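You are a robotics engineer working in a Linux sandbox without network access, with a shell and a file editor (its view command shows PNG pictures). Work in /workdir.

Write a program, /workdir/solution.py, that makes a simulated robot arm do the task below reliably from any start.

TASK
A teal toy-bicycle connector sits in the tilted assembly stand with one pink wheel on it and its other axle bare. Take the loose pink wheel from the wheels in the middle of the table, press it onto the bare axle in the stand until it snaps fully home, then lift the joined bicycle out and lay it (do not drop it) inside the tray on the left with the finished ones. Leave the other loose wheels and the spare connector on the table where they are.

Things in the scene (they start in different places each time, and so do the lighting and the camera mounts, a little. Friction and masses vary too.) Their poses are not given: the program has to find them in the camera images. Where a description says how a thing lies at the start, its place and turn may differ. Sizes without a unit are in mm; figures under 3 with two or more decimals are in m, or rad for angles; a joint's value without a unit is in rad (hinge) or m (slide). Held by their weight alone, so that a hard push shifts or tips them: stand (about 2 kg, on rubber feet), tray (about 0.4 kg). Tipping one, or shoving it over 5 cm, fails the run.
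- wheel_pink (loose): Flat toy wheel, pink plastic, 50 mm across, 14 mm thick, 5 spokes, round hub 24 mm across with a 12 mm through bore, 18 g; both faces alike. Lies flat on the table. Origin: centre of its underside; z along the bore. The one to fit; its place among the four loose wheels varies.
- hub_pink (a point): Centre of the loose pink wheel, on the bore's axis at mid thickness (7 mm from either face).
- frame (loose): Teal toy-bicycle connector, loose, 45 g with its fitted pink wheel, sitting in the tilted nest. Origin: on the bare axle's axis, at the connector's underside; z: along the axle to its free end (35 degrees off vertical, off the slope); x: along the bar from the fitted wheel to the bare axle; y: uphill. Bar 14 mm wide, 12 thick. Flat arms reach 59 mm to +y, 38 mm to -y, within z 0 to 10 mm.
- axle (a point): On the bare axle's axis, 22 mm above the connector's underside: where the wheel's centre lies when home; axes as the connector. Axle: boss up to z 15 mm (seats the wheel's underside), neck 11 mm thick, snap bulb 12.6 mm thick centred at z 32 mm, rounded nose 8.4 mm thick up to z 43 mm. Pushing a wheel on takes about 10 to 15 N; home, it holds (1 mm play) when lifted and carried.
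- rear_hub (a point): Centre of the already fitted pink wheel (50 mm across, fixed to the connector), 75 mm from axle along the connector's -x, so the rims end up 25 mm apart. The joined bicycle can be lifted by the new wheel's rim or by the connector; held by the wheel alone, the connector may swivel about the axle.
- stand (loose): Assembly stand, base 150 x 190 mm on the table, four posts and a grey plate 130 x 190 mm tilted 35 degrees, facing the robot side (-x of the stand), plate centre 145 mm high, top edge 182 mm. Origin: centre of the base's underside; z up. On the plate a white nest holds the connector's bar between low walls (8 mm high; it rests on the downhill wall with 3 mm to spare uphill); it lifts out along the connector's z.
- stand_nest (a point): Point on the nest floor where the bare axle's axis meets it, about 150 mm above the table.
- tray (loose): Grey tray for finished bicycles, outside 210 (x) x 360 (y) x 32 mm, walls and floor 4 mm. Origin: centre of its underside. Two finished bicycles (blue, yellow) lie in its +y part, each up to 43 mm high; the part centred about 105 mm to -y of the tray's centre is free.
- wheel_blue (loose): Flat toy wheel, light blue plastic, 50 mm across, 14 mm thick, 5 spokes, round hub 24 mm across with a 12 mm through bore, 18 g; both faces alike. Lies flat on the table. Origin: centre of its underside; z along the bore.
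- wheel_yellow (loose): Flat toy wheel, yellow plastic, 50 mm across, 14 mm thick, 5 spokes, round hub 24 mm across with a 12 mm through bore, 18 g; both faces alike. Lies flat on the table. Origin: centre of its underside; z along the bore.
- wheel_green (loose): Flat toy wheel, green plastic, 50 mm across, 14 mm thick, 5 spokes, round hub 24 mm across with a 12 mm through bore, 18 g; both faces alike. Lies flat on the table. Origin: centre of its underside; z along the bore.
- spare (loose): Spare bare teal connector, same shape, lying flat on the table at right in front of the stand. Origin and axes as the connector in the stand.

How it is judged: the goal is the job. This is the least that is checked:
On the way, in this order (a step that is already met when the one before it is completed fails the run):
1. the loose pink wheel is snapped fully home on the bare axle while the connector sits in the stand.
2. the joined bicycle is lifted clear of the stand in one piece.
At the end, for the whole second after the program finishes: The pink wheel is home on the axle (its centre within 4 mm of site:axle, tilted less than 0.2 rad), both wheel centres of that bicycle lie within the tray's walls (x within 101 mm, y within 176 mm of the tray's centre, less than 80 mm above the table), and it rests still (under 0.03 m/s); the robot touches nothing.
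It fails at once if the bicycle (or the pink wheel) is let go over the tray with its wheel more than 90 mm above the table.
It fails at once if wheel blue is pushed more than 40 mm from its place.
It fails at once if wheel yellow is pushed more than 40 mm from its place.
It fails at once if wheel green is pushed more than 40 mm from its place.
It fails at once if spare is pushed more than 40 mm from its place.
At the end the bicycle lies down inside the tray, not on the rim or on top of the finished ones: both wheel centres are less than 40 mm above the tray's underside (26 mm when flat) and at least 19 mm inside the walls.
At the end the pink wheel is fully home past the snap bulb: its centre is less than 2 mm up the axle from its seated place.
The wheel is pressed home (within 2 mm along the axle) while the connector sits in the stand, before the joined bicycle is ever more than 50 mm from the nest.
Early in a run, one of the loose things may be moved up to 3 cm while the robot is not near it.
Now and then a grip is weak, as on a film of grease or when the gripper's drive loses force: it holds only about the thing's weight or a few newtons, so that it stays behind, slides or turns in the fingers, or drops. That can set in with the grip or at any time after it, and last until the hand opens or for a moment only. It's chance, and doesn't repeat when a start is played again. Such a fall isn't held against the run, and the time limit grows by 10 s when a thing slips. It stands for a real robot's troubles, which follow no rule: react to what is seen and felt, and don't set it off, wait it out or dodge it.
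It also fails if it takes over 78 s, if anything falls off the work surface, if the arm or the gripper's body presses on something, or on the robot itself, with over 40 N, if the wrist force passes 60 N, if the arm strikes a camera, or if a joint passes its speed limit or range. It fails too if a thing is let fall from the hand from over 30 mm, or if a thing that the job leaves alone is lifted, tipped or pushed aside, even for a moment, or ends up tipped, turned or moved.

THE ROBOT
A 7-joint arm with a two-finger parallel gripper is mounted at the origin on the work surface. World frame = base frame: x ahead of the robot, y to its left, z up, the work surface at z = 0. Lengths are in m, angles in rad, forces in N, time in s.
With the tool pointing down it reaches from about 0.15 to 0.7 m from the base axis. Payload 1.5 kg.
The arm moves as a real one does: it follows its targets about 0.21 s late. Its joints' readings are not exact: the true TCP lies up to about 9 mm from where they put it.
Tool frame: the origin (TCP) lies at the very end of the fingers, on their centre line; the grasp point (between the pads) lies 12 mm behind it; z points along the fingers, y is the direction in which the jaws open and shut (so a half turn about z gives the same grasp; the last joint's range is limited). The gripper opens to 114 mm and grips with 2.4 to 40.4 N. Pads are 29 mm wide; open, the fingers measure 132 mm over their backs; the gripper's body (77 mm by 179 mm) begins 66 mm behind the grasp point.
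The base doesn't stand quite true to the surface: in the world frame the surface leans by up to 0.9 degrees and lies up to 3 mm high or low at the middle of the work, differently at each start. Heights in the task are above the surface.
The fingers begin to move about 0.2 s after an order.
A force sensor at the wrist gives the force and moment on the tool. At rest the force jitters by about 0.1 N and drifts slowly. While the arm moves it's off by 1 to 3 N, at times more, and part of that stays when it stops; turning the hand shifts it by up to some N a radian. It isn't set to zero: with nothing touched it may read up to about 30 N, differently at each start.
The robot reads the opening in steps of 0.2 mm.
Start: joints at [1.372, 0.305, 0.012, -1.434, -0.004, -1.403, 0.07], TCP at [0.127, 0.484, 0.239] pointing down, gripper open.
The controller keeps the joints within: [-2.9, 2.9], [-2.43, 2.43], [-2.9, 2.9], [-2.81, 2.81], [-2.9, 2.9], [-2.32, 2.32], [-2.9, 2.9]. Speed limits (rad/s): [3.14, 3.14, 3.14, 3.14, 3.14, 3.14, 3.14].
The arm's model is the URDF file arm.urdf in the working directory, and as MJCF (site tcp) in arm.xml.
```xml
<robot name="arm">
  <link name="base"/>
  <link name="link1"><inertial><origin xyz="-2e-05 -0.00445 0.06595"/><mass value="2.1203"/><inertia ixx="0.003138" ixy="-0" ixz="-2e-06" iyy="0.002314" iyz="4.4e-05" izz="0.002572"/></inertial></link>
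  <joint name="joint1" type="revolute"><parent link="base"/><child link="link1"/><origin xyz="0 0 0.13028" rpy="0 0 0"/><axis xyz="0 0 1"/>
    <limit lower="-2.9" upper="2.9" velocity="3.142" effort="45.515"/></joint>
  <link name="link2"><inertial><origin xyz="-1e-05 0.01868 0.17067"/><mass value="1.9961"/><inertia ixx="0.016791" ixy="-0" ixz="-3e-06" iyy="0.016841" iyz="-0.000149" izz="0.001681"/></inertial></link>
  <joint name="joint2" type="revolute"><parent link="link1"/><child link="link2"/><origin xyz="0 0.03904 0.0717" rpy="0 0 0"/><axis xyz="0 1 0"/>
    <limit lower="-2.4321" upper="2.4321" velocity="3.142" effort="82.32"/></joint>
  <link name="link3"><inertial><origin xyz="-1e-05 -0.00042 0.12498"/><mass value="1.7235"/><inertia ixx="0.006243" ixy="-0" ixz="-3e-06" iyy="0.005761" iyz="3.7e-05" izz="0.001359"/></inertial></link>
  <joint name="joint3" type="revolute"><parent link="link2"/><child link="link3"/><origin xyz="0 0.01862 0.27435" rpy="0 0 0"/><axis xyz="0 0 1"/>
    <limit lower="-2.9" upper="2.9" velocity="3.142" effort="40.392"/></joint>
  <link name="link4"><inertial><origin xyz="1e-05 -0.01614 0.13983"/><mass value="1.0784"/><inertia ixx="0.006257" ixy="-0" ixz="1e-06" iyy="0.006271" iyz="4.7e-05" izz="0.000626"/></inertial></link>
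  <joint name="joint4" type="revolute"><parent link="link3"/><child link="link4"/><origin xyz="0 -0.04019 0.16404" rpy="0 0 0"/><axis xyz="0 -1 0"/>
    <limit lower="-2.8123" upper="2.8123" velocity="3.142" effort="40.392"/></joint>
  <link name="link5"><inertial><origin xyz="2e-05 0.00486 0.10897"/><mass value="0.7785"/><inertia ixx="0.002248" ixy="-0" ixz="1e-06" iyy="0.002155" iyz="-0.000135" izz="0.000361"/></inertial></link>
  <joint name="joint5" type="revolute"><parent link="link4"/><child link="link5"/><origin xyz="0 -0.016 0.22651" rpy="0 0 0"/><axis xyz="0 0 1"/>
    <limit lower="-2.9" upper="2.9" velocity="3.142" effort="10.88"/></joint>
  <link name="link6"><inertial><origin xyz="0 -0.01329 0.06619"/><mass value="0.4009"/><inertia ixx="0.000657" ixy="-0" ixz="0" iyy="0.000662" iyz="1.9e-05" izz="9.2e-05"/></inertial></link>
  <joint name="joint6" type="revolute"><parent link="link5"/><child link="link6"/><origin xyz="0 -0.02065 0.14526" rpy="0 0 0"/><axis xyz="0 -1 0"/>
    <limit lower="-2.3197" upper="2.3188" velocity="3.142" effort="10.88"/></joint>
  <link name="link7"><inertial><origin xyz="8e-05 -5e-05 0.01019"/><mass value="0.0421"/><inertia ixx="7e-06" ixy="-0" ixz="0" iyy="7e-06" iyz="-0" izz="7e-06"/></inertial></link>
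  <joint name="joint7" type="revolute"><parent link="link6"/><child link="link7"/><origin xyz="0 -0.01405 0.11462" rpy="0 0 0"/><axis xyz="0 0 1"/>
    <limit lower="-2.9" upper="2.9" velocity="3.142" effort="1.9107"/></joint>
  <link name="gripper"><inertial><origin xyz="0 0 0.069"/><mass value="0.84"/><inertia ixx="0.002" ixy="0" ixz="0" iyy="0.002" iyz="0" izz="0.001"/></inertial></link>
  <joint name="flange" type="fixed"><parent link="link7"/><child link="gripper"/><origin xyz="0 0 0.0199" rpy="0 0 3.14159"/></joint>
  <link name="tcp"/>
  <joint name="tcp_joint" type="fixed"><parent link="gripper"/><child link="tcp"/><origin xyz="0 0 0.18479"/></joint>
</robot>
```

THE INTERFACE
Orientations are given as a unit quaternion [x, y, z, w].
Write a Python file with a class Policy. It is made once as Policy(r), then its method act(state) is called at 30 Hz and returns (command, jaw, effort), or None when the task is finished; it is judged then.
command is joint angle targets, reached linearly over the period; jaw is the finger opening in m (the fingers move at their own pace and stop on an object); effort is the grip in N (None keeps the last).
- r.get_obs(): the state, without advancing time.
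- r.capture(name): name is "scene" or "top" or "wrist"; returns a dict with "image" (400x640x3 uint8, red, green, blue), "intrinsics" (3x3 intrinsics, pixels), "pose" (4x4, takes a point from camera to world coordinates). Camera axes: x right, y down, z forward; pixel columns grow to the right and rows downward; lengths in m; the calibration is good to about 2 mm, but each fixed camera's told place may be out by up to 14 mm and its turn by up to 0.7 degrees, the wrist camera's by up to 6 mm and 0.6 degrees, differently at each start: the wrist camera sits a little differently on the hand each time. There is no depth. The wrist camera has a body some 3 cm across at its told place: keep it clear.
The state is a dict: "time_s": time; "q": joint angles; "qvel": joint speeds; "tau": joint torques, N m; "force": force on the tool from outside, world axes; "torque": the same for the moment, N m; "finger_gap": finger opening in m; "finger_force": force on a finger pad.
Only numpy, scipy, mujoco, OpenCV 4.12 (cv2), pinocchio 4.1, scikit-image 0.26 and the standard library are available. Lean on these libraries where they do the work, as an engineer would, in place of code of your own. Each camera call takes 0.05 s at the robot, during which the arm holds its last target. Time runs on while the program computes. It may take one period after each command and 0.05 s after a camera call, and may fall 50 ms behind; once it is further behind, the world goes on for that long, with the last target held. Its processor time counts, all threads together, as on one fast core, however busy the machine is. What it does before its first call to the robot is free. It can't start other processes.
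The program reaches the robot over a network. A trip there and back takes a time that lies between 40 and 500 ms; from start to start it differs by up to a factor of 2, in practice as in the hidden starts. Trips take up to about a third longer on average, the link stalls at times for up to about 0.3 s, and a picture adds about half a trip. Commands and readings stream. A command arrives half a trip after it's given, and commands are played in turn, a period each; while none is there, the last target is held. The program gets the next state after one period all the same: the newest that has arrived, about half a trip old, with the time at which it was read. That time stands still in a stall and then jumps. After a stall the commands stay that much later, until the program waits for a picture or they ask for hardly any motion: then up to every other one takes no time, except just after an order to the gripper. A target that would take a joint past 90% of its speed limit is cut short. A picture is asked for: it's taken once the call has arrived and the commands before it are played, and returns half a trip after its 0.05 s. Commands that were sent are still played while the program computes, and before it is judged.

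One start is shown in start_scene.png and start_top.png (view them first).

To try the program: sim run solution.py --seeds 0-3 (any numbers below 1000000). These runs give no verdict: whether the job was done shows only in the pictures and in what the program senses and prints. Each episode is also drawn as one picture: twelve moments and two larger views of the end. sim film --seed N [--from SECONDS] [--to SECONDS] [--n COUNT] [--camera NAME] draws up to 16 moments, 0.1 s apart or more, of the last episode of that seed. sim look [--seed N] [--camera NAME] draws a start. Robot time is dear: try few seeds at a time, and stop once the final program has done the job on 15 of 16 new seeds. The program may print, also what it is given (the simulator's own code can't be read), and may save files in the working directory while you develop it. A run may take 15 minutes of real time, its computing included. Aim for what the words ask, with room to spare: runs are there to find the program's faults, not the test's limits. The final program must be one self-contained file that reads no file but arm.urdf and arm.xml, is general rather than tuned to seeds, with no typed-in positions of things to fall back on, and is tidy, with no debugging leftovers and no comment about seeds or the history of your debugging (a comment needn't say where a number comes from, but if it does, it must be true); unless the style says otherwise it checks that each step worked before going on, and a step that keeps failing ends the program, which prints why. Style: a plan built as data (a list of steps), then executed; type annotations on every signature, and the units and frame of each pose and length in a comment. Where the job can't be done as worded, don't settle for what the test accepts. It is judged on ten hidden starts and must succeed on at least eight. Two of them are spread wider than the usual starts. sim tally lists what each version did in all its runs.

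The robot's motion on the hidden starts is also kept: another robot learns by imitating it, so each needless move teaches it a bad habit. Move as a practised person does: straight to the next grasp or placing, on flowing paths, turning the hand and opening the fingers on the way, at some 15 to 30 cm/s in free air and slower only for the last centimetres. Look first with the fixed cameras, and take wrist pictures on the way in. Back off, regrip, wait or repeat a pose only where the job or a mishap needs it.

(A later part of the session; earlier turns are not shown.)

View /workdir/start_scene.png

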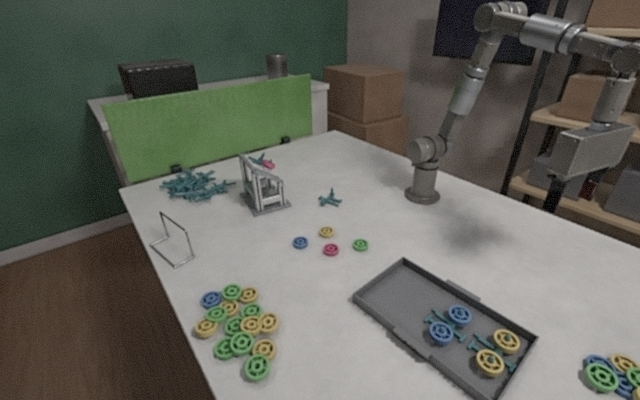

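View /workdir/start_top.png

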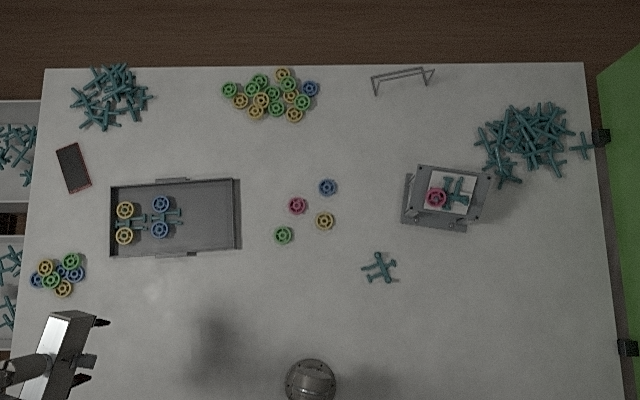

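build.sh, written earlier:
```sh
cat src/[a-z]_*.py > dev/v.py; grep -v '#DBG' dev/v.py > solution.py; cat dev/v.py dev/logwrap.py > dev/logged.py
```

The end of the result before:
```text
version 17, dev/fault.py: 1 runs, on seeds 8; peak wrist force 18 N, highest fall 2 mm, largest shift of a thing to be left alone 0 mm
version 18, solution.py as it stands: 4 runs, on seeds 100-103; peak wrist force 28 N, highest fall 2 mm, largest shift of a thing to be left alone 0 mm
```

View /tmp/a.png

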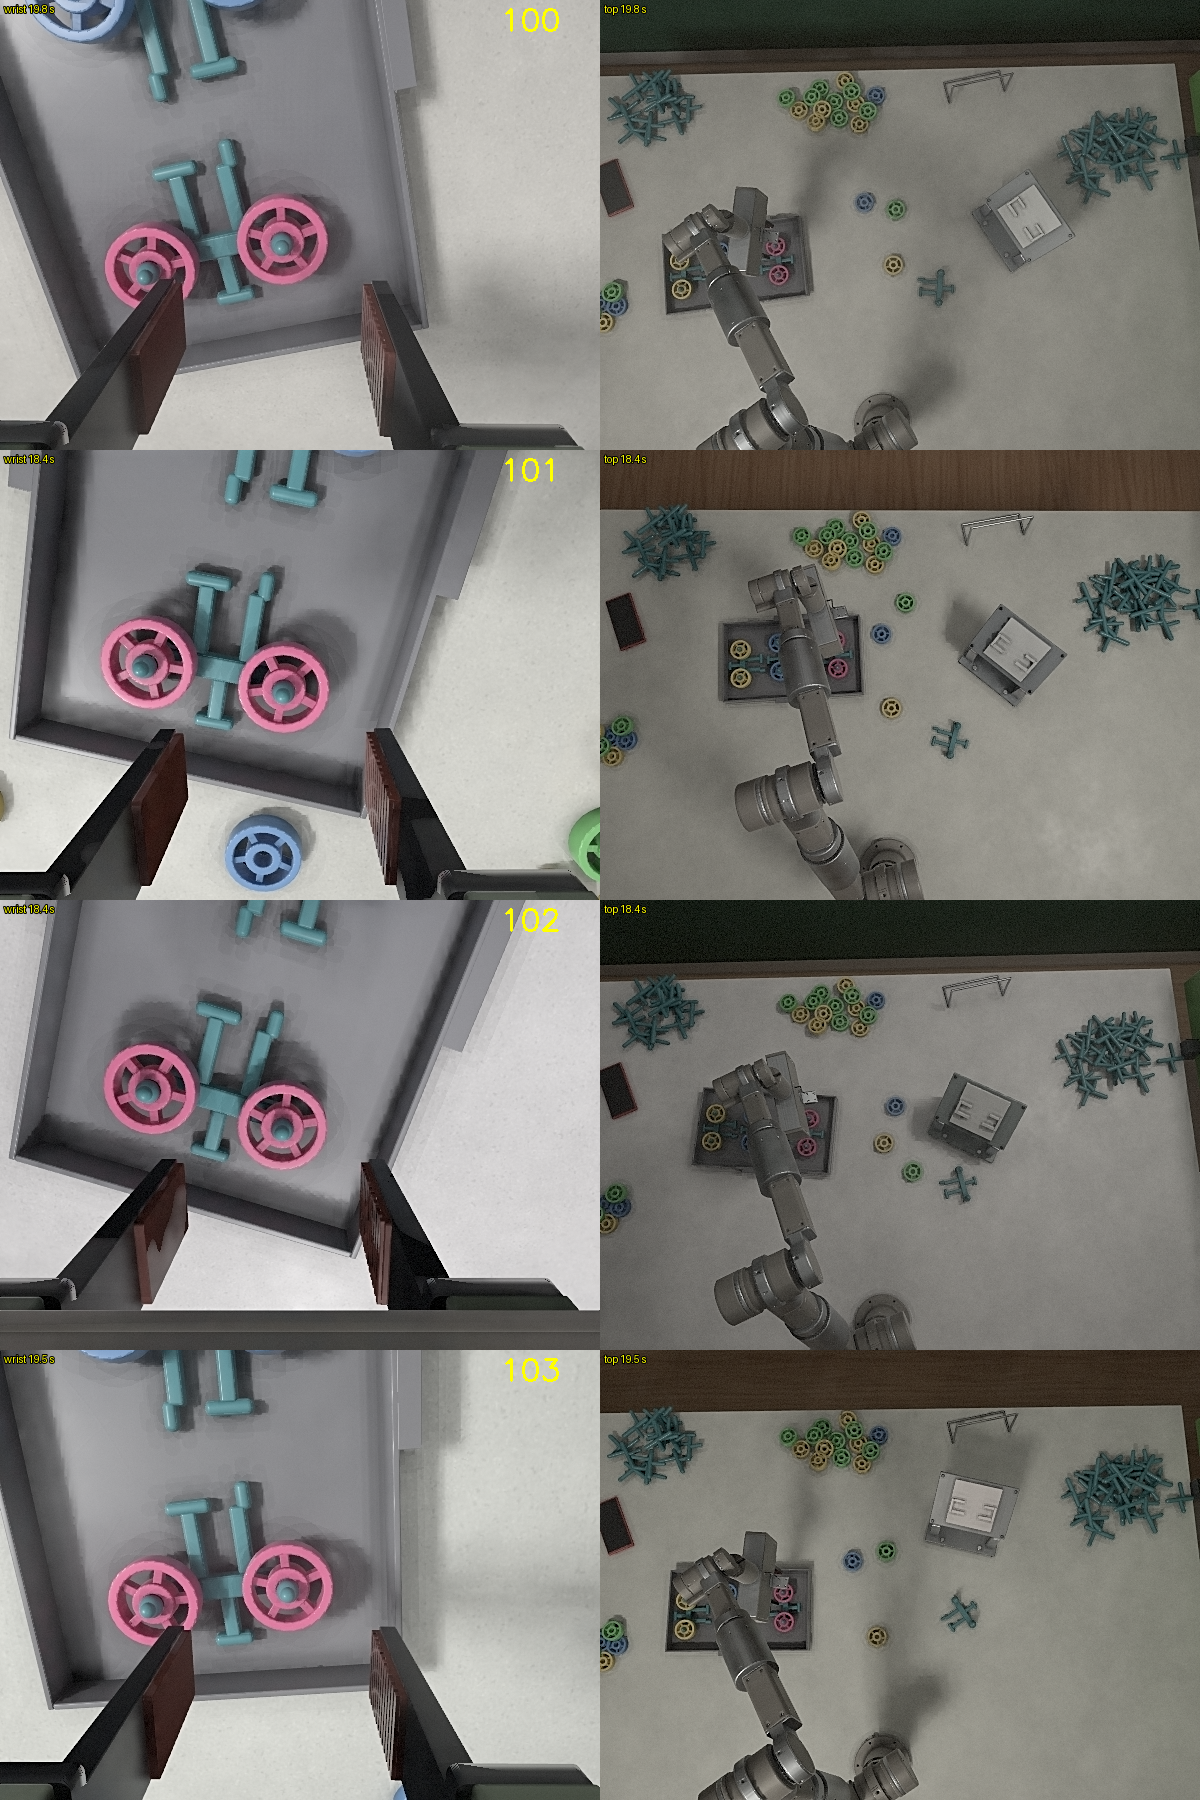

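```bash
cd /workdir && sim run solution.py --seeds 104-107; python dev/ends.py 104 105 106 107; sim tally | tail -1
```

View /tmp/a.png

```text
seed 104: ran (18.38 s, 0.33 s of it while the program computed)
  peaks (forces smoothed over 0.04 s; joint_speed as a share of its limit): {'wrist_N': 21.88, 'joint_speed': 0.38}
  printed:
      0.5 s  survey: done
      5.0 s  pick wheel: done
      8.0 s  line up: done
     10.4 s  press: done
     13.1 s  carry: done
     15.9 s  lay: done
     17.0 s  confirm: done
seed 105: ran (20.23 s, 0.14 s of it while the program computed)
  peaks (forces smoothed over 0.04 s; joint_speed as a share of its limit): {'wrist_N': 25.96, 'joint_speed': 0.37}
  printed:
      0.6 s  survey: done
      5.5 s  pick wheel: done
      9.1 s  line up: done
     11.8 s  press: done
     14.7 s  carry: done
     17.7 s  lay: done
     18.9 s  confirm: done
seed 106: ran (19.25 s, 0.21 s of it while the program computed)
  peaks (forces smoothed over 0.04 s; joint_speed as a share of its limit): {'wrist_N': 17.82, 'joint_speed': 0.32}
  printed:
      0.6 s  survey: done
      5.3 s  pick wheel: done
      8.8 s  line up: done
     11.2 s  press: done
     13.9 s  carry: done
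     16.8 s  lay: done
     17.9 s  confirm: done
seed 107: ran (19.61 s, 0.26 s of it while the program computed)
  peaks (forces smoothed over 0.04 s; joint_speed as a share of its limit): {'wrist_N': 20.03, 'joint_speed': 0.31}
  printed:
      0.6 s  survey: done
      5.1 s  pick wheel: done
      8.6 s  line up: done
     11.1 s  press: done
     14.0 s  carry: done
     17.2 s  lay: done
     18.2 s  confirm: done
seed 104 drawn, picture: /workdir/pics/film_35_104.png
seed 105 drawn, picture: /workdir/pics/film_35_105.png
seed 106 drawn, picture: /workdir/pics/film_35_106.png
seed 107 drawn, picture: /workdir/pics/film_35_107.png
4 run
version 18, solution.py as it stands: 8 runs, on seeds 100-107; peak wrist force 28 N, highest fall 2 mm, largest shift of a thing to be left alone 0 mm
```

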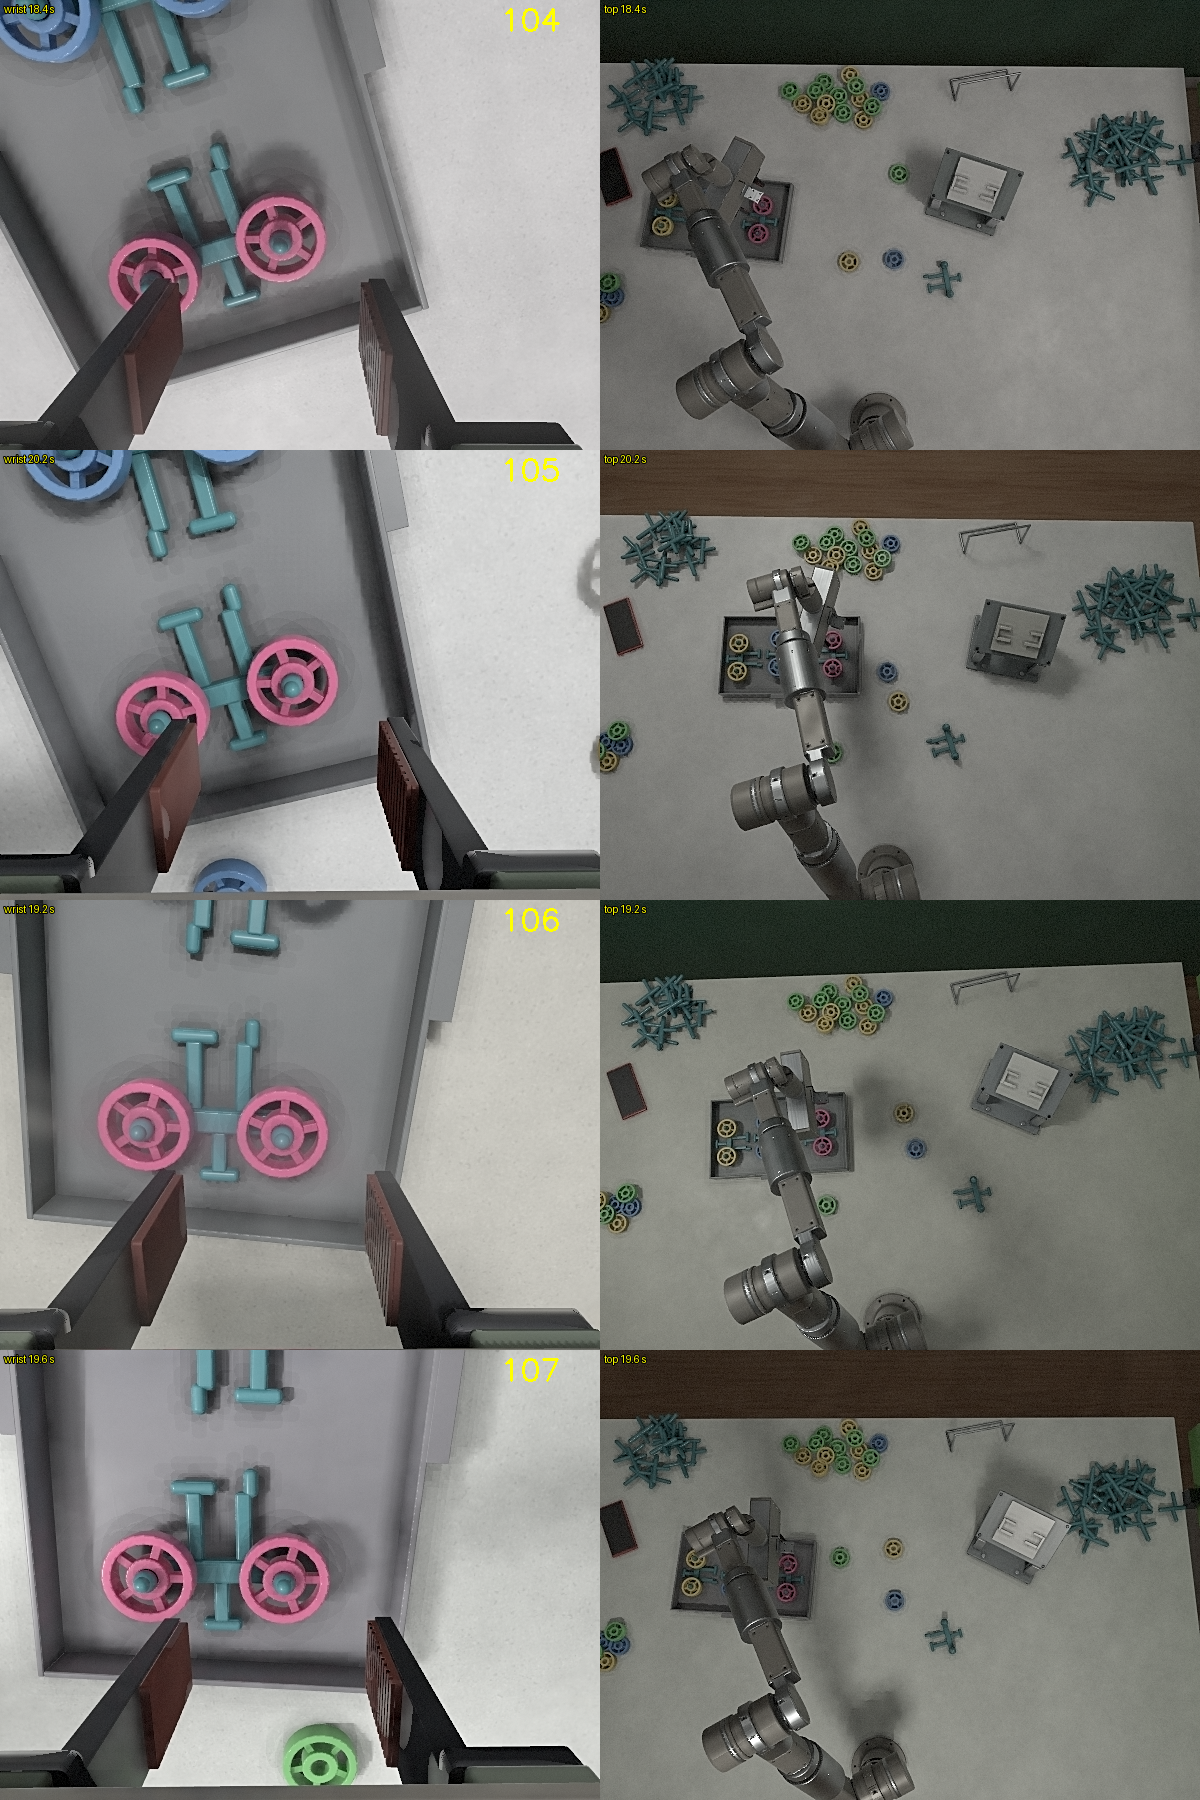

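```bash
cd /workdir && sim run solution.py --seeds 108-111; python dev/ends.py 108 109 110 111; sim tally | tail -1
```

View /tmp/a.png

```text
seed 108: ran (22.82 s, 0.19 s of it while the program computed)
  peaks (forces smoothed over 0.04 s; joint_speed as a share of its limit): {'wrist_N': 38.72, 'joint_speed': 0.72}
  printed:
      0.6 s  survey: done
      5.0 s  pick wheel: the fingers met something on the way down
      8.1 s  pick wheel: done
     12.1 s  line up: done
     14.5 s  press: done
     17.3 s  carry: done
     20.3 s  lay: done
     21.4 s  confirm: done
seed 109: ran (20.95 s, 0.17 s of it while the program computed)
  peaks (forces smoothed over 0.04 s; joint_speed as a share of its limit): {'wrist_N': 28.94, 'joint_speed': 0.3}
  printed:
      0.6 s  survey: done
      5.9 s  pick wheel: done
      9.5 s  line up: done
     12.1 s  press: done
     15.0 s  carry: done
     18.6 s  lay: done
     19.6 s  confirm: done
seed 110: ran (19.62 s, 0.17 s of it while the program computed)
  peaks (forces smoothed over 0.04 s; joint_speed as a share of its limit): {'wrist_N': 20.89, 'joint_speed': 0.31}
  printed:
      0.6 s  survey: done
      4.9 s  pick wheel: done
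      8.4 s  line up: done
     11.3 s  press: done
     14.3 s  carry: done
     17.1 s  lay: done
     18.2 s  confirm: done
seed 111: ran (20.27 s, 0.18 s of it while the program computed)
  peaks (forces smoothed over 0.04 s; joint_speed as a share of its limit): {'wrist_N': 27.97, 'joint_speed': 0.34}
  printed:
      0.7 s  survey: done
      5.4 s  pick wheel: done
      8.9 s  line up: done
     11.1 s  press: done
     14.2 s  carry: done
     17.7 s  lay: done
     18.9 s  confirm: done
seed 108 drawn, picture: /workdir/pics/film_39_108.png
seed 109 drawn, picture: /workdir/pics/film_39_109.png
seed 110 drawn, picture: /workdir/pics/film_39_110.png
seed 111 drawn, picture: /workdir/pics/film_39_111.png
4 run
version 18, solution.py as it stands: 12 runs, on seeds 100-111; peak wrist force 39 N, highest fall 2 mm, largest shift of a thing to be left alone 2 mm
```

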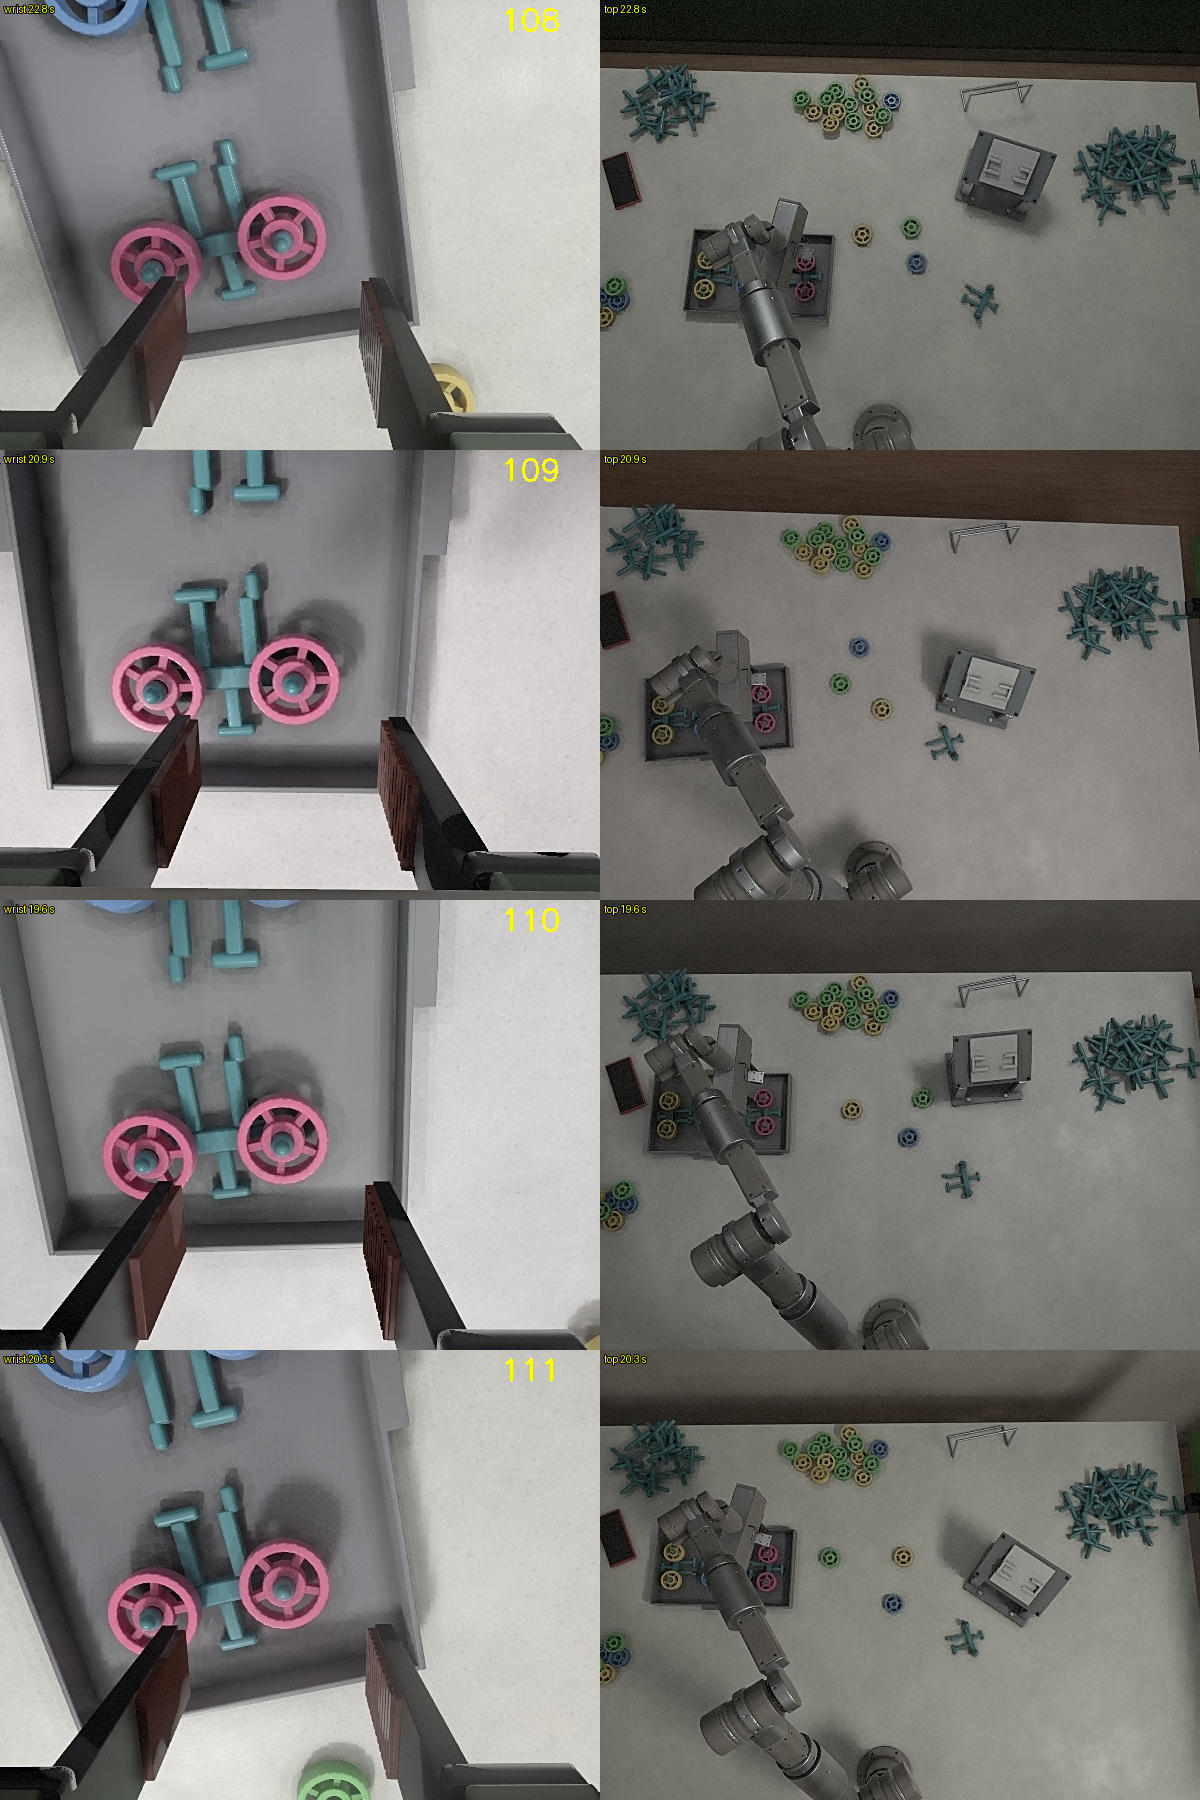

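```bash
cd /workdir && sim film --seed 108 --from 2.6 --to 8.2 --n 12 --camera wrist; sim film --seed 108 --from 3.8 --to 6 --n 8 --camera scene; sim look --seed 108 --camera top
```

```text
picture: /workdir/pics/part_0_108.png
picture: /workdir/pics/part_1_108.png
picture: /workdir/pics/look_9.png
```

View /workdir/pics/part_0_108.png

View /workdir/pics/part_1_108.png

View /workdir/pics/look_9.png

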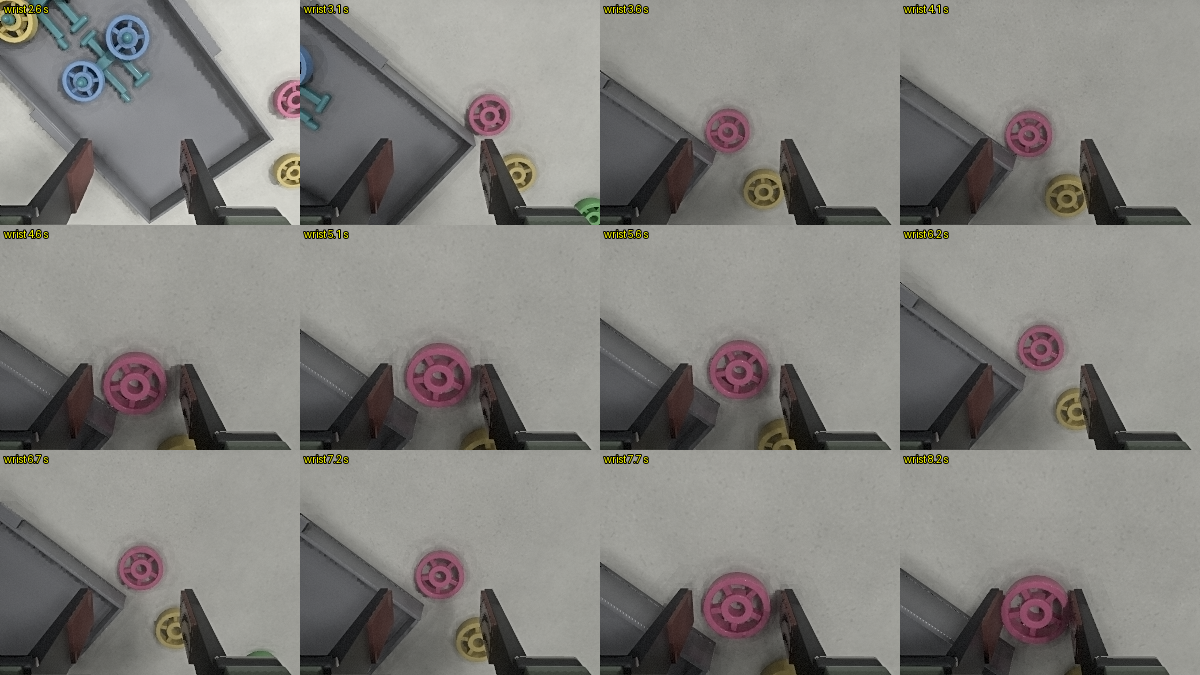

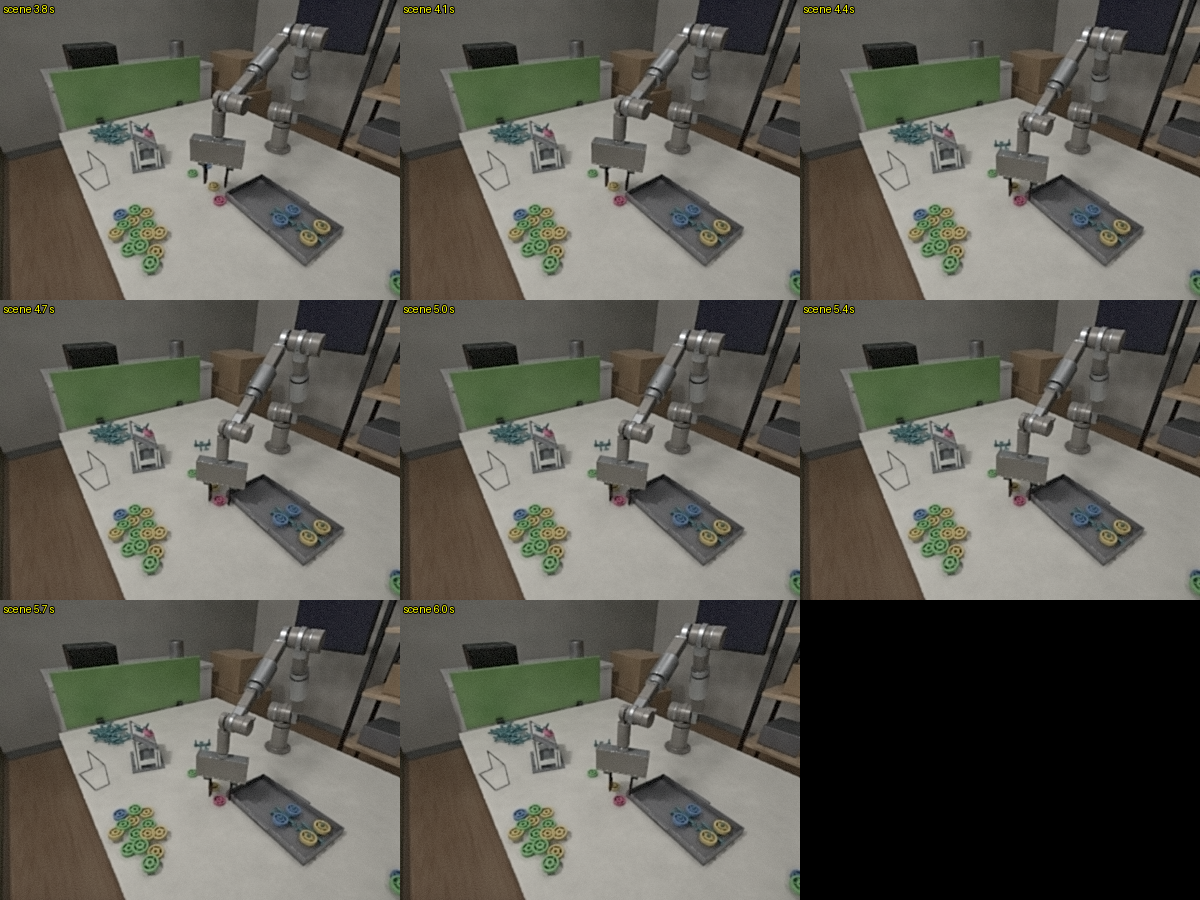

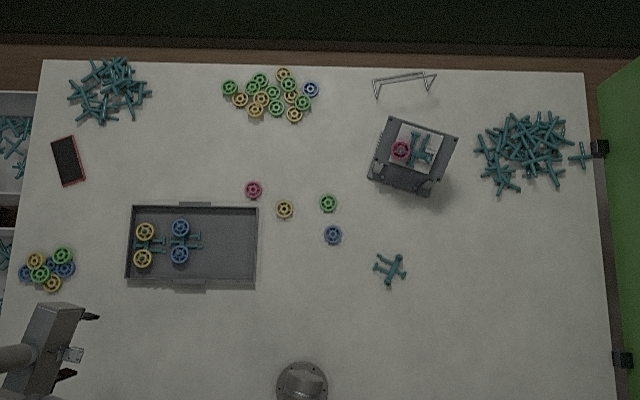

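```bash
cd /workdir && sim run dev/logged.py --seeds 108; python dev/show.py -1
```

View /tmp/a.png

```text
seed 108: ran (22.9 s, 0.17 s of it while the program computed)
  peaks (forces smoothed over 0.04 s; joint_speed as a share of its limit): {'wrist_N': 40.36, 'joint_speed': 0.73}
  printed:
      0.6 s  survey: done
      grasp 74 39 14 242
      loose 0.85 [521.2 156.1   6.4] [-23.4   2.6  -0.6] 0.2 1.0
      grasp 39 39 14 242
      5.0 s  pick wheel: the fingers met something on the way down
      grasp 74 39 13 241
      loose 0.86 [521.3 156.1   6.6] [1.3 1.  0.2] 0.3 1.0
      grasp 39 39 15 242
      8.1 s  pick wheel: done
      held 0.97 [-0.8  0.1 -3.6] 0.7
      conn 0.93 [-19.5  16.9 -12.3]
      held 0.98 [-1.  -0.  -3.1] 0.9
      conn 0.94 [-0.   0.2  0.2]
     12.1 s  line up: done
      pressed 16 N with the hand -3.2 mm from the seat
     14.6 s  press: done
      held 0.95 [-0.9 -0.  -3.4] 0.6
      swivel 78 0.43 10.479817
      tray [374.1 327.2  -0.4] [12. 15.  0.] [-2.5 -0.5  0. ] 0.109
     17.3 s  carry: done
      landed -0.6346336318586686 3.5351263621841937 [ 0.   0.  -0.7]
     20.4 s  lay: done
      bike 0.87 1
     21.5 s  confirm: done
    saved data/run_065022_.pkl939
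seed 108 drawn, picture: /workdir/pics/film_40_108.png
1 run
```

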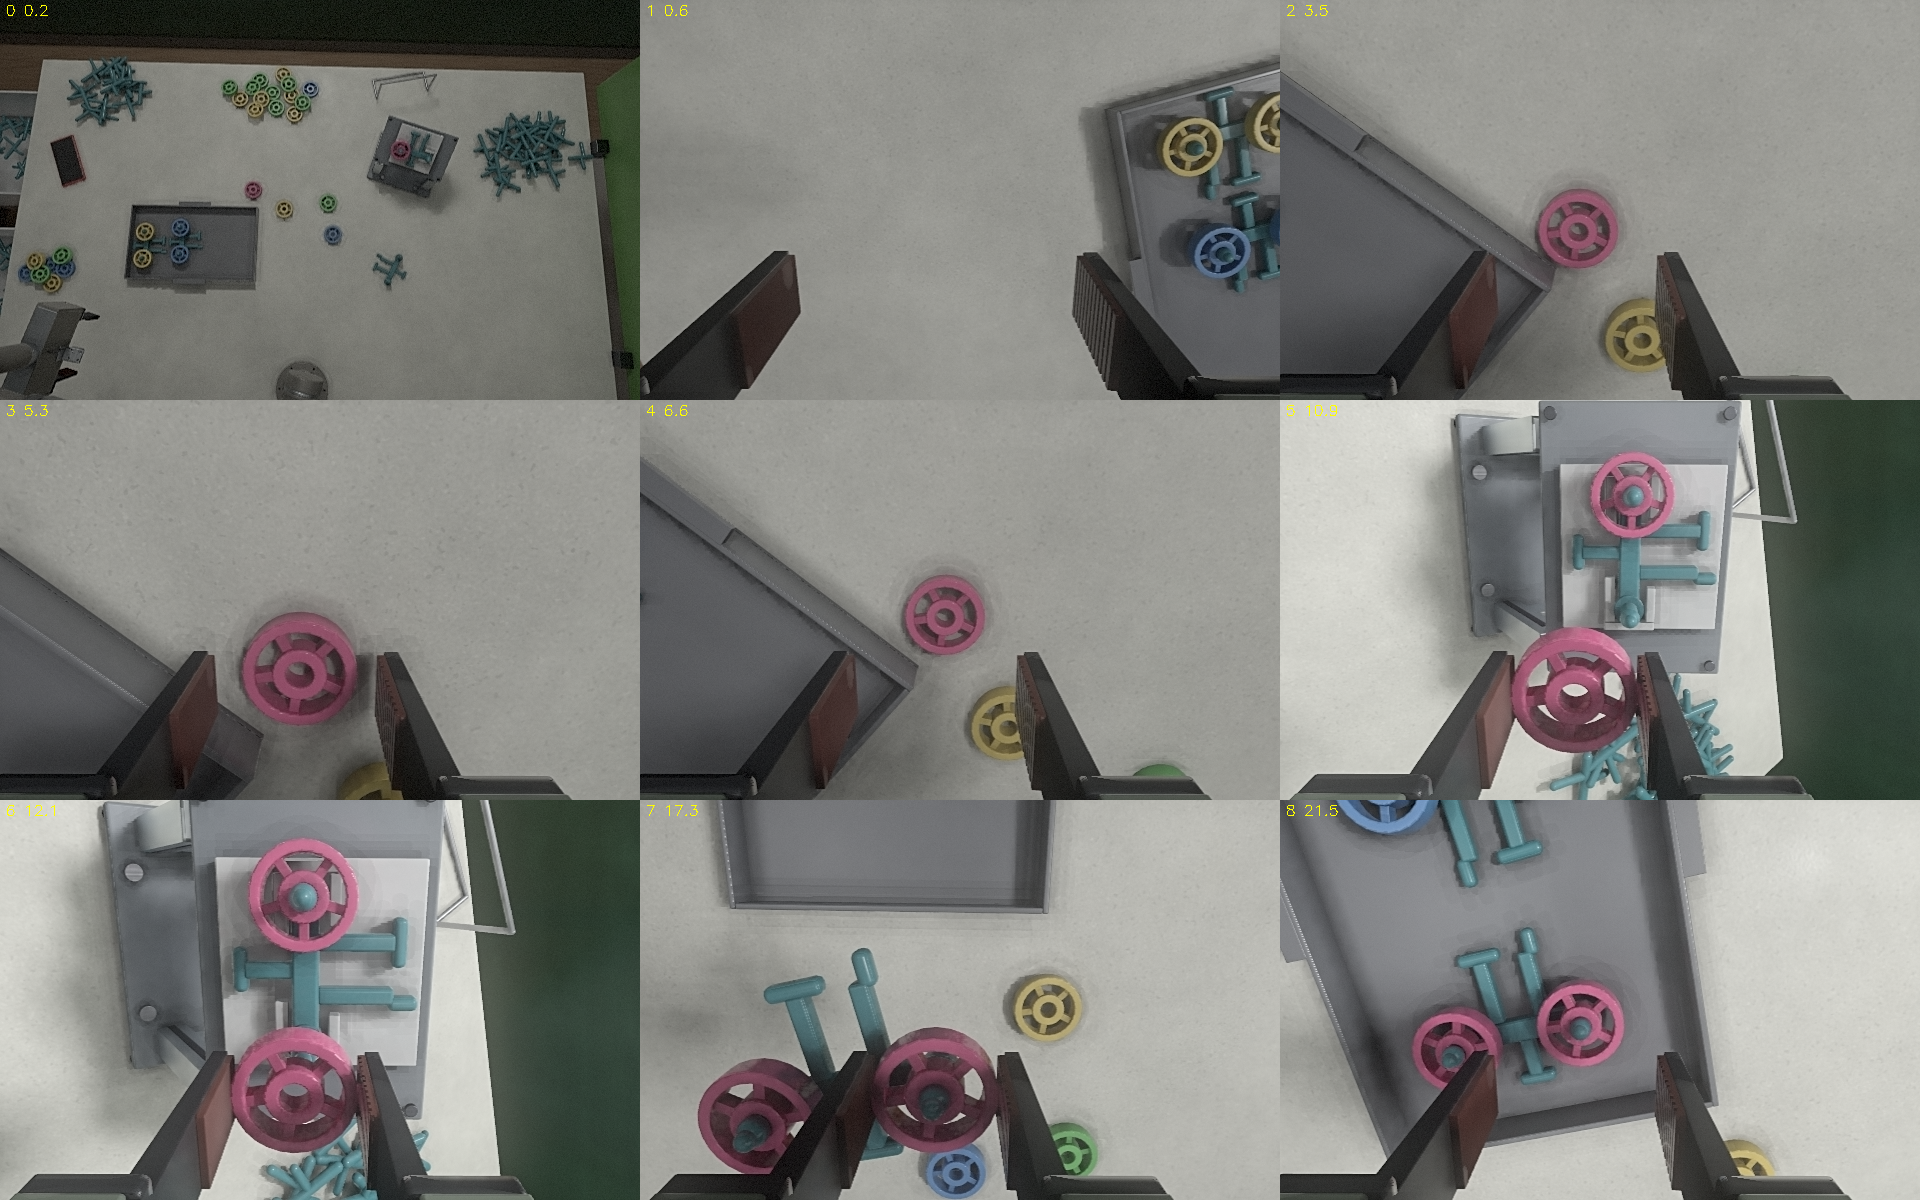

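```bash
cd /workdir && PYTHONPATH=dev python - <<'E'
from ed import *
sub(A,'''FLIP = turn("X", np.pi) ''','''def outside(points: Array, half: Array) -> Array:
    """How far (m) points lie outside a centred rectangle of half size (m) in their frame's xy plane;
    negative inside."""
    beyond = np.abs(points[..., :2]) - half
    return np.linalg.norm(beyond.clip(0), axis=-1) + beyond.max(axis=-1).clip(max=0)


FLIP = turn("X", np.pi) ''')
sub(J,'''        beside = np.abs(apply(np.linalg.inv(base), points)[..., :2]) - STAND_HALF
''','''        beside = outside(apply(np.linalg.inv(base), points), STAND_HALF)
''')
sub(J,'''        return np.sqrt((beside.clip(0) ** 2).sum(axis=-1) + above.clip(0) ** 2)
''','''        return np.hypot(beside.clip(0), above.clip(0))

    def wall_clearance(self, grasps: Array) -> Array:
        """Distance (m) of the open fingers from the tray's walls at tool poses (world) on one wheel."""
        edge = np.array([(*FINGER_SWEEP * scale, 0) for scale in product((-1, 0, 1), repeat=2)])
        points = apply_each(relative(self.tray, grasps), edge)  # tray frame (m)
        if outside(points.mean(axis=(0, 1)), TRAY_HALF) < 0:
            return -outside(points, TRAY_HALF - TRAY_WALL).max(axis=1)
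        doubt = 15 * MM  # a wall may run on this much further than it was seen to
        return outside(points, TRAY_HALF + doubt).min(axis=1) + doubt
''')
between(J,"    def choose_grasp(","    def route_away(",'''    def choose_grasp(self, wheel: Array, clutter: Array, yaw: float) -> tuple[Array, float]:
        """Tool pose (world) on the rim of a wheel (world) that keeps the hand from clutter (world,
        m), the tray and the stand, near a preferred yaw (rad); and the room left (m)."""
        yaws = np.degrees(yaw) + np.arange(-180, 180, 5)
        yaws = yaws[(np.abs(yaws - np.degrees(heading(wheel[:3, 3]))) < 145) & (np.abs(yaws) < 170)]
        grasps = wheel @ spins(yaws - np.degrees(heading(wheel[:3, 0]))) @ np.linalg.inv(NOMINAL_HOLD)
        obstacles = apply_each(np.linalg.inv(grasps), np.vstack([clutter, self.bumps]))
        hand = HAND_BODY if wheel[2, 3] > self.table + NEST_HEIGHT / 2 else HAND
        room = np.column_stack([outside(obstacles, FINGER_SWEEP).min(axis=1, initial=REACH).clip(0),
                                self.wall_clearance(grasps),
                                self.stand_clearance(apply_each(grasps, hand)).min(axis=1)])
        wanted = np.array([14, 50, 45]) * MM  # the tray's and the stand's places may still be rough
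        tight = ((1 - room / wanted).clip(0) ** 2).sum(axis=1)
        best = np.argmin(12 * tight + np.abs(np.radians(yaws) - yaw))
        print('  grasp',round(np.degrees(yaw)),round(yaws[best]),room[best]*1e3)  #DBG
        return grasps[best], float(room[best].min())

''')
sub(J,'''        self.free_spot = np.zeros(3) ''','''        self.bumps = NO_POINTS                # world (m): where a finger may have met something
        self.free_spot = np.zeros(3) ''')
sub(J,'''        if blocked:
            yield from arm.ease_off()
            raise Mishap("the fingers met''','''        if blocked:
            backs = apply(grasp, np.outer((-1, 1), (0, FINGER_SWEEP[1], 0)))
            self.bumps = np.vstack([self.bumps, backs])
            yield from arm.ease_off()
            raise Mishap("the fingers met''')
E
sh build.sh; awk 'length>110' solution.py
cat > dev/t11.py <<'E'
import sys; sys.path.insert(0,'dev')
from show import *
import v,builtins
v.print=lambda *a:None
L,P,X=load('data/run_065022_.pkl939')
j=Job(None); j.connector=X['connector']; true=X['tray']
w=pose_of((.5212,.1561,.0064))
def clear(g,tray):
    rim=apply(tray,np.array([[(*np.where(o[:2],o[:2],a)*TRAY_HALF,0)] for o in circle(4).round() for a in np.linspace(-1,1,200)])[:,0])
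    return outside(apply(np.linalg.inv(g),rim),FINGER_SWEEP).min()
j.tray=true@shift(-.0095,-.0145)
g,r=j.choose_grasp(w,NO_POINTS,np.radians(74)); print('108: yaw',np.degrees(heading(g[:3,0])),'room',r*1e3,'true',clear(g,true)*1e3)
print('old true',clear(hand_down(w[:3,3],np.radians(39)),true)*1e3)
rng=np.random.default_rng(0)
for err in (.017,.03,.04):
    R=[]
    while len(R)<600:
        p=np.r_[rng.uniform(-.2,.2),rng.uniform(-.27,-.05),.007]
        if not .038<outside(p,TRAY_HALF)<.07: continue
        a=rng.uniform(0,6.28); j.tray=true@shift(err*np.cos(a),err*np.sin(a))@turn('Z',rng.uniform(-.05,.05))
        g,r=j.choose_grasp(pose_of(apply(true,p)),NO_POINTS,rng.uniform(.5,1.6)); R.append((clear(g,true),r))
    R=np.array(R)*1e3; print(err,'true clearance pct',np.percentile(R[:,0],[0,1,5,50]),'hit',(R[:,0]<1).mean(),'no room',(R[:,1]<1).mean())
# inside the tray, and after a bump
j.tray=true
for p in ((.04,-.104,.026),(.075,-.104,.026),(0,-.15,.026),(.075,-.15,.026)):
    g,r=j.choose_grasp(pose_of(apply(true,p)),NO_POINTS,1.57); print(p,round(np.degrees(heading(g[:3,0]))),round(r*1e3))
w=pose_of((.5,0,.007)); g,r=j.choose_grasp(w,NO_POINTS,1.2); j.bumps=apply(g,np.outer((-1,1),(0,FINGER_SWEEP[1],0))); g2,r=j.choose_grasp(w,NO_POINTS,1.2); print(heading(g[:3,0]),heading(g2[:3,0]),r)
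E
python dev/t11.py
```

```text
108: yaw -1.0 room 38.557018857811734 true 29.16064803560288
old true 5.9150925738953175
0.017 true clearance pct [ 5.5 11.4 20.2 34. ] hit 0.0 no room 0.0
0.03 true clearance pct [-0.6  4.7 14.6 31.2] hit 0.0033333333333333335 no room 0.03
0.04 true clearance pct [-5.   0.2  7.1 29.2] hit 0.011666666666666667 no room 0.09666666666666666
(0.04, -0.104, 0.026) 150 27
(0.075, -0.104, 0.026) 0 11
(0, -0.15, 0.026) 90 11
(0.075, -0.15, 0.026) 45 -15
1.2 0.4146018366025516 0.014698484809835002
```

```bash
cd /workdir && python - <<'E'
import sys; sys.path.insert(0,'dev')
from show import *
L,P,X=load('data/run_065022_.pkl939')
for t0,t1 in ((4.0,5.5),(7.1,8.0)):
    f0=None
    for s,q,j,e in L:
        if t0<=s['time_s']<=t1:
            if f0 is None: f0=s['force']
            print('%.2f'%s['time_s'],fk(q)[:3,3]*1e3,fk(s['q'])[:3,3]*1e3,s['force']-f0,round(s['finger_gap']*1e3,1),round(s['finger_force'],1))
    print()
print(X['tray'],np.degrees(heading(X['tray'][:3,0])))
E
```

```text
4.02 [521.2 156.1  23.2] [543.2 154.9  97.6] [0. 0. 0.] 66.1 0.0
4.08 [521.2 156.1  19.1] [539.9 154.6  90.3] [ 0.1 -0.5  0.8] 66.1 0.0
4.12 [521.2 156.1  15.9] [537.4 154.3  84.4] [ 0.6 -1.1  0. ] 66.1 0.0
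4.16 [521.2 156.1  13.4] [535.1 154.4  78.9] [-0.1 -1.6  0.4] 66.1 0.0
4.16 [521.2 156.1  11.3] [535.1 154.4  78.9] [-0.1 -1.6  0.4] 66.1 0.0
4.19 [521.2 156.1   9.3] [532.8 154.6  73. ] [-0.3 -0.6  0.5] 66.1 0.0
4.24 [521.2 156.1   7.3] [529.5 155.   63.8] [-0.6 -0.8 -1. ] 66.1 0.0
4.29 [521.2 156.1   5.4] [526.7 155.6  54.5] [ 0.5 -0.9 -0.6] 66.1 0.0
4.33 [521.2 156.1   3.9] [525.2 156.1  48.4] [ 0.2 -0.1 -0.4] 66.1 0.0
4.35 [521.2 156.1   3. ] [524.2 156.6  43.9] [-0.1 -0.8 -0.9] 66.1 0.0
4.39 [521.2 156.1   2.5] [523.  157.5  36.9] [-0.3  0.1 -1.3] 66.1 0.0
4.42 [521.2 156.1   2.8] [522.4 157.8  33.8] [-0.7 -1.4 19.1] 66.1 9.4
4.45 [521.2 156.2   3.4] [522.7 158.   33.5] [-2.3 -0.3 27.5] 66.1 13.7
4.48 [521.3 156.2   4.9] [522.9 157.9  32.9] [-6.3 -0.9 34.9] 66.1 17.7
4.51 [521.4 156.4   7. ] [523.1 158.   32.6] [-8.  -1.9 39.1] 66.1 19.9
4.54 [521.5 156.5   9.5] [523.3 158.1  32. ] [-8.8 -2.1 43.8] 66.1 22.2
4.59 [521.6 156.6  12.1] [530.3 158.4  22.2] [3.4 0.9 1.3] 66.1 0.0
4.62 [521.7 156.8  14.8] [526.3 158.8  16.3] [ 3.6  2.4 -6.7] 66.1 0.0
4.65 [521.8 156.9  17.4] [521.3 156.   12.9] [-1.  -4.2  1.4] 66.1 0.0
4.67 [521.9 157.   20.1] [520.6 155.8  10.6] [-1.  -2.3 -0.7] 66.1 0.0
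4.71 [522.  157.2  22.8] [521.5 156.4   8. ] [ 0.4 -1.7 -1.1] 66.1 0.0
4.75 [522.1 157.3  25.4] [522.6 157.2   6. ] [ 1.4 -0.  -1.5] 66.1 0.0
4.78 [522.2 157.5  28. ] [522.  157.3   5.2] [ 0.2 -0.4 -0.6] 66.1 0.0
4.82 [522.3 157.6  30.4] [521.3 157.2   4.8] [-0.2 -0.8 -0.8] 66.1 0.0
4.84 [522.4 157.7  32.2] [521.  157.2   4.8] [-0.  -0.8 -1. ] 66.1 0.0
4.88 [522.4 157.7  33.3] [520.9 157.1   4.9] [-0.3 -0.7 -0.8] 66.1 0.0
4.88 [522.4 157.7  33.7] [520.9 157.1   4.9] [-0.3 -0.7 -0.8] 66.1 0.0
4.91 [522.4 157.8  33.8] [520.8 157.2   4.7] [ 0.7 -0.3 -0.8] 66.1 0.0
4.97 [522.4 157.8  34.1] [518.3 156.3   5.9] [-0.1 -1.5 -1.8] 66.1 0.3
5.38 [522.4 157.8  34.8] [522.2 157.5  31.7] [-0.2 -0.4 -0.4] 66.1 0.0
5.43 [522.5 157.8  36.2] [522.2 157.6  32.6] [ 0.3 -0.8 -0.9] 66.1 0.0
5.45 [522.5 157.8  38.6] [522.2 157.6  32.7] [ 0.1 -0.9 -0.9] 66.1 0.0
5.48 [522.5 157.8  42. ] [522.2 157.6  33. ] [ 0.2 -0.7 -0.8] 66.1 0.0

7.14 [521.3 156.1  17.6] [521.2 155.6  90.3] [0. 0. 0.] 66.1 0.0
7.17 [521.3 156.1  14.8] [521.3 155.7  86.7] [-0.1  0.4  0.5] 66.1 0.0
7.20 [521.3 156.1  12.6] [521.4 155.8  81.1] [ 0.1 -0.  -0.7] 66.1 0.0
7.24 [521.3 156.1  10.5] [521.5 155.9  73.4] [ 1.  -0.7 -1. ] 66.1 0.0
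7.28 [521.3 156.1   8.5] [521.6 156.   66.8] [ 1.3 -0.3 -0.8] 66.1 0.0
7.31 [521.3 156.1   6.6] [521.7 156.1  60. ] [-0.  -0.1 -1.5] 66.1 0.0
7.33 [521.3 156.1   4.8] [521.7 156.1  54.9] [ 0.2 -0.  -1.2] 66.1 0.0
7.37 [521.3 156.1   3.5] [521.6 156.1  48.2] [ 1.  -0.2 -0.1] 66.1 0.0
7.40 [521.3 156.1   2.8] [521.5 156.   41.8] [ 0.  -0.7 -0.7] 66.1 0.0
7.43 [521.3 156.1   2.6] [521.4 156.   36. ] [ 0.6  0.1 -1.2] 66.1 0.0
7.47 [521.3 156.1   2.6] [521.2 156.   30.8] [-0.4 -0.4 -0.8] 66.1 0.0
7.50 [521.3 156.1   2.6] [521.1 155.9  26.3] [ 0.2 -0.9 -0.9] 66.1 0.0
7.53 [521.3 156.1   2.6] [521.1 155.9  22.5] [ 0.5 -0.8 -1.1] 66.1 0.0
7.57 [521.3 156.1   2.6] [521.2 156.   19.2] [-0.5 -0.6 -1. ] 66.1 0.0
7.61 [521.3 156.1   2.6] [521.3 156.   15.6] [-0.  -1.2 -1.3] 66.1 0.0
7.64 [521.3 156.1   2.6] [521.3 156.1  13. ] [-0.1 -1.6 -2.1] 66.1 0.0
7.67 [521.3 156.1   2.6] [521.3 156.1  11.3] [ 0.4 -1.3 -1.4] 66.1 0.0
7.70 [521.3 156.1   2.6] [521.3 156.1   9.3] [ 0.4 -1.2 -1.2] 66.1 0.0
7.71 [521.3 156.1   2.6] [521.3 156.2   8.8] [ 0.8 -1.3 -1. ] 66.1 0.0
7.74 [521.3 156.1   2.6] [521.2 156.2   7.3] [ 0.5 -0.9 -1.3] 66.1 0.0
7.80 [521.3 156.1   2.6] [521.2 156.3   5.4] [ 0.8 -1.3 -1.5] 66.1 0.0
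7.83 [521.3 156.1   2.6] [521.3 156.3   4.6] [ 0.5 -1.3 -1.5] 66.1 0.0
7.87 [521.3 156.1   2.6] [521.3 156.2   4.1] [ 0.5 -1.4 -1.6] 66.1 0.0
7.90 [521.3 156.1   2.6] [521.4 156.2   3.8] [ 0.2 -0.9 -1.4] 66.1 0.0
7.94 [521.3 156.1   2.6] [521.4 156.2   3.5] [ 0.5 -1.2 -1.8] 64.7 0.0
7.97 [521.3 156.1   2.6] [521.4 156.2   3.3] [ 0.2 -1.  -0.9] 62.1 0.5
7.99 [521.3 156.1   2.6] [521.4 156.3   3.3] [-0.1 -1.  -0.6] 60.7 0.4

[[ 1.   0.   0.   0.4]
 [-0.   1.   0.   0.3]
 [ 0.   0.   1.  -0. ]
 [ 0.   0.   0.   1. ]] -0.7000000000000011
```

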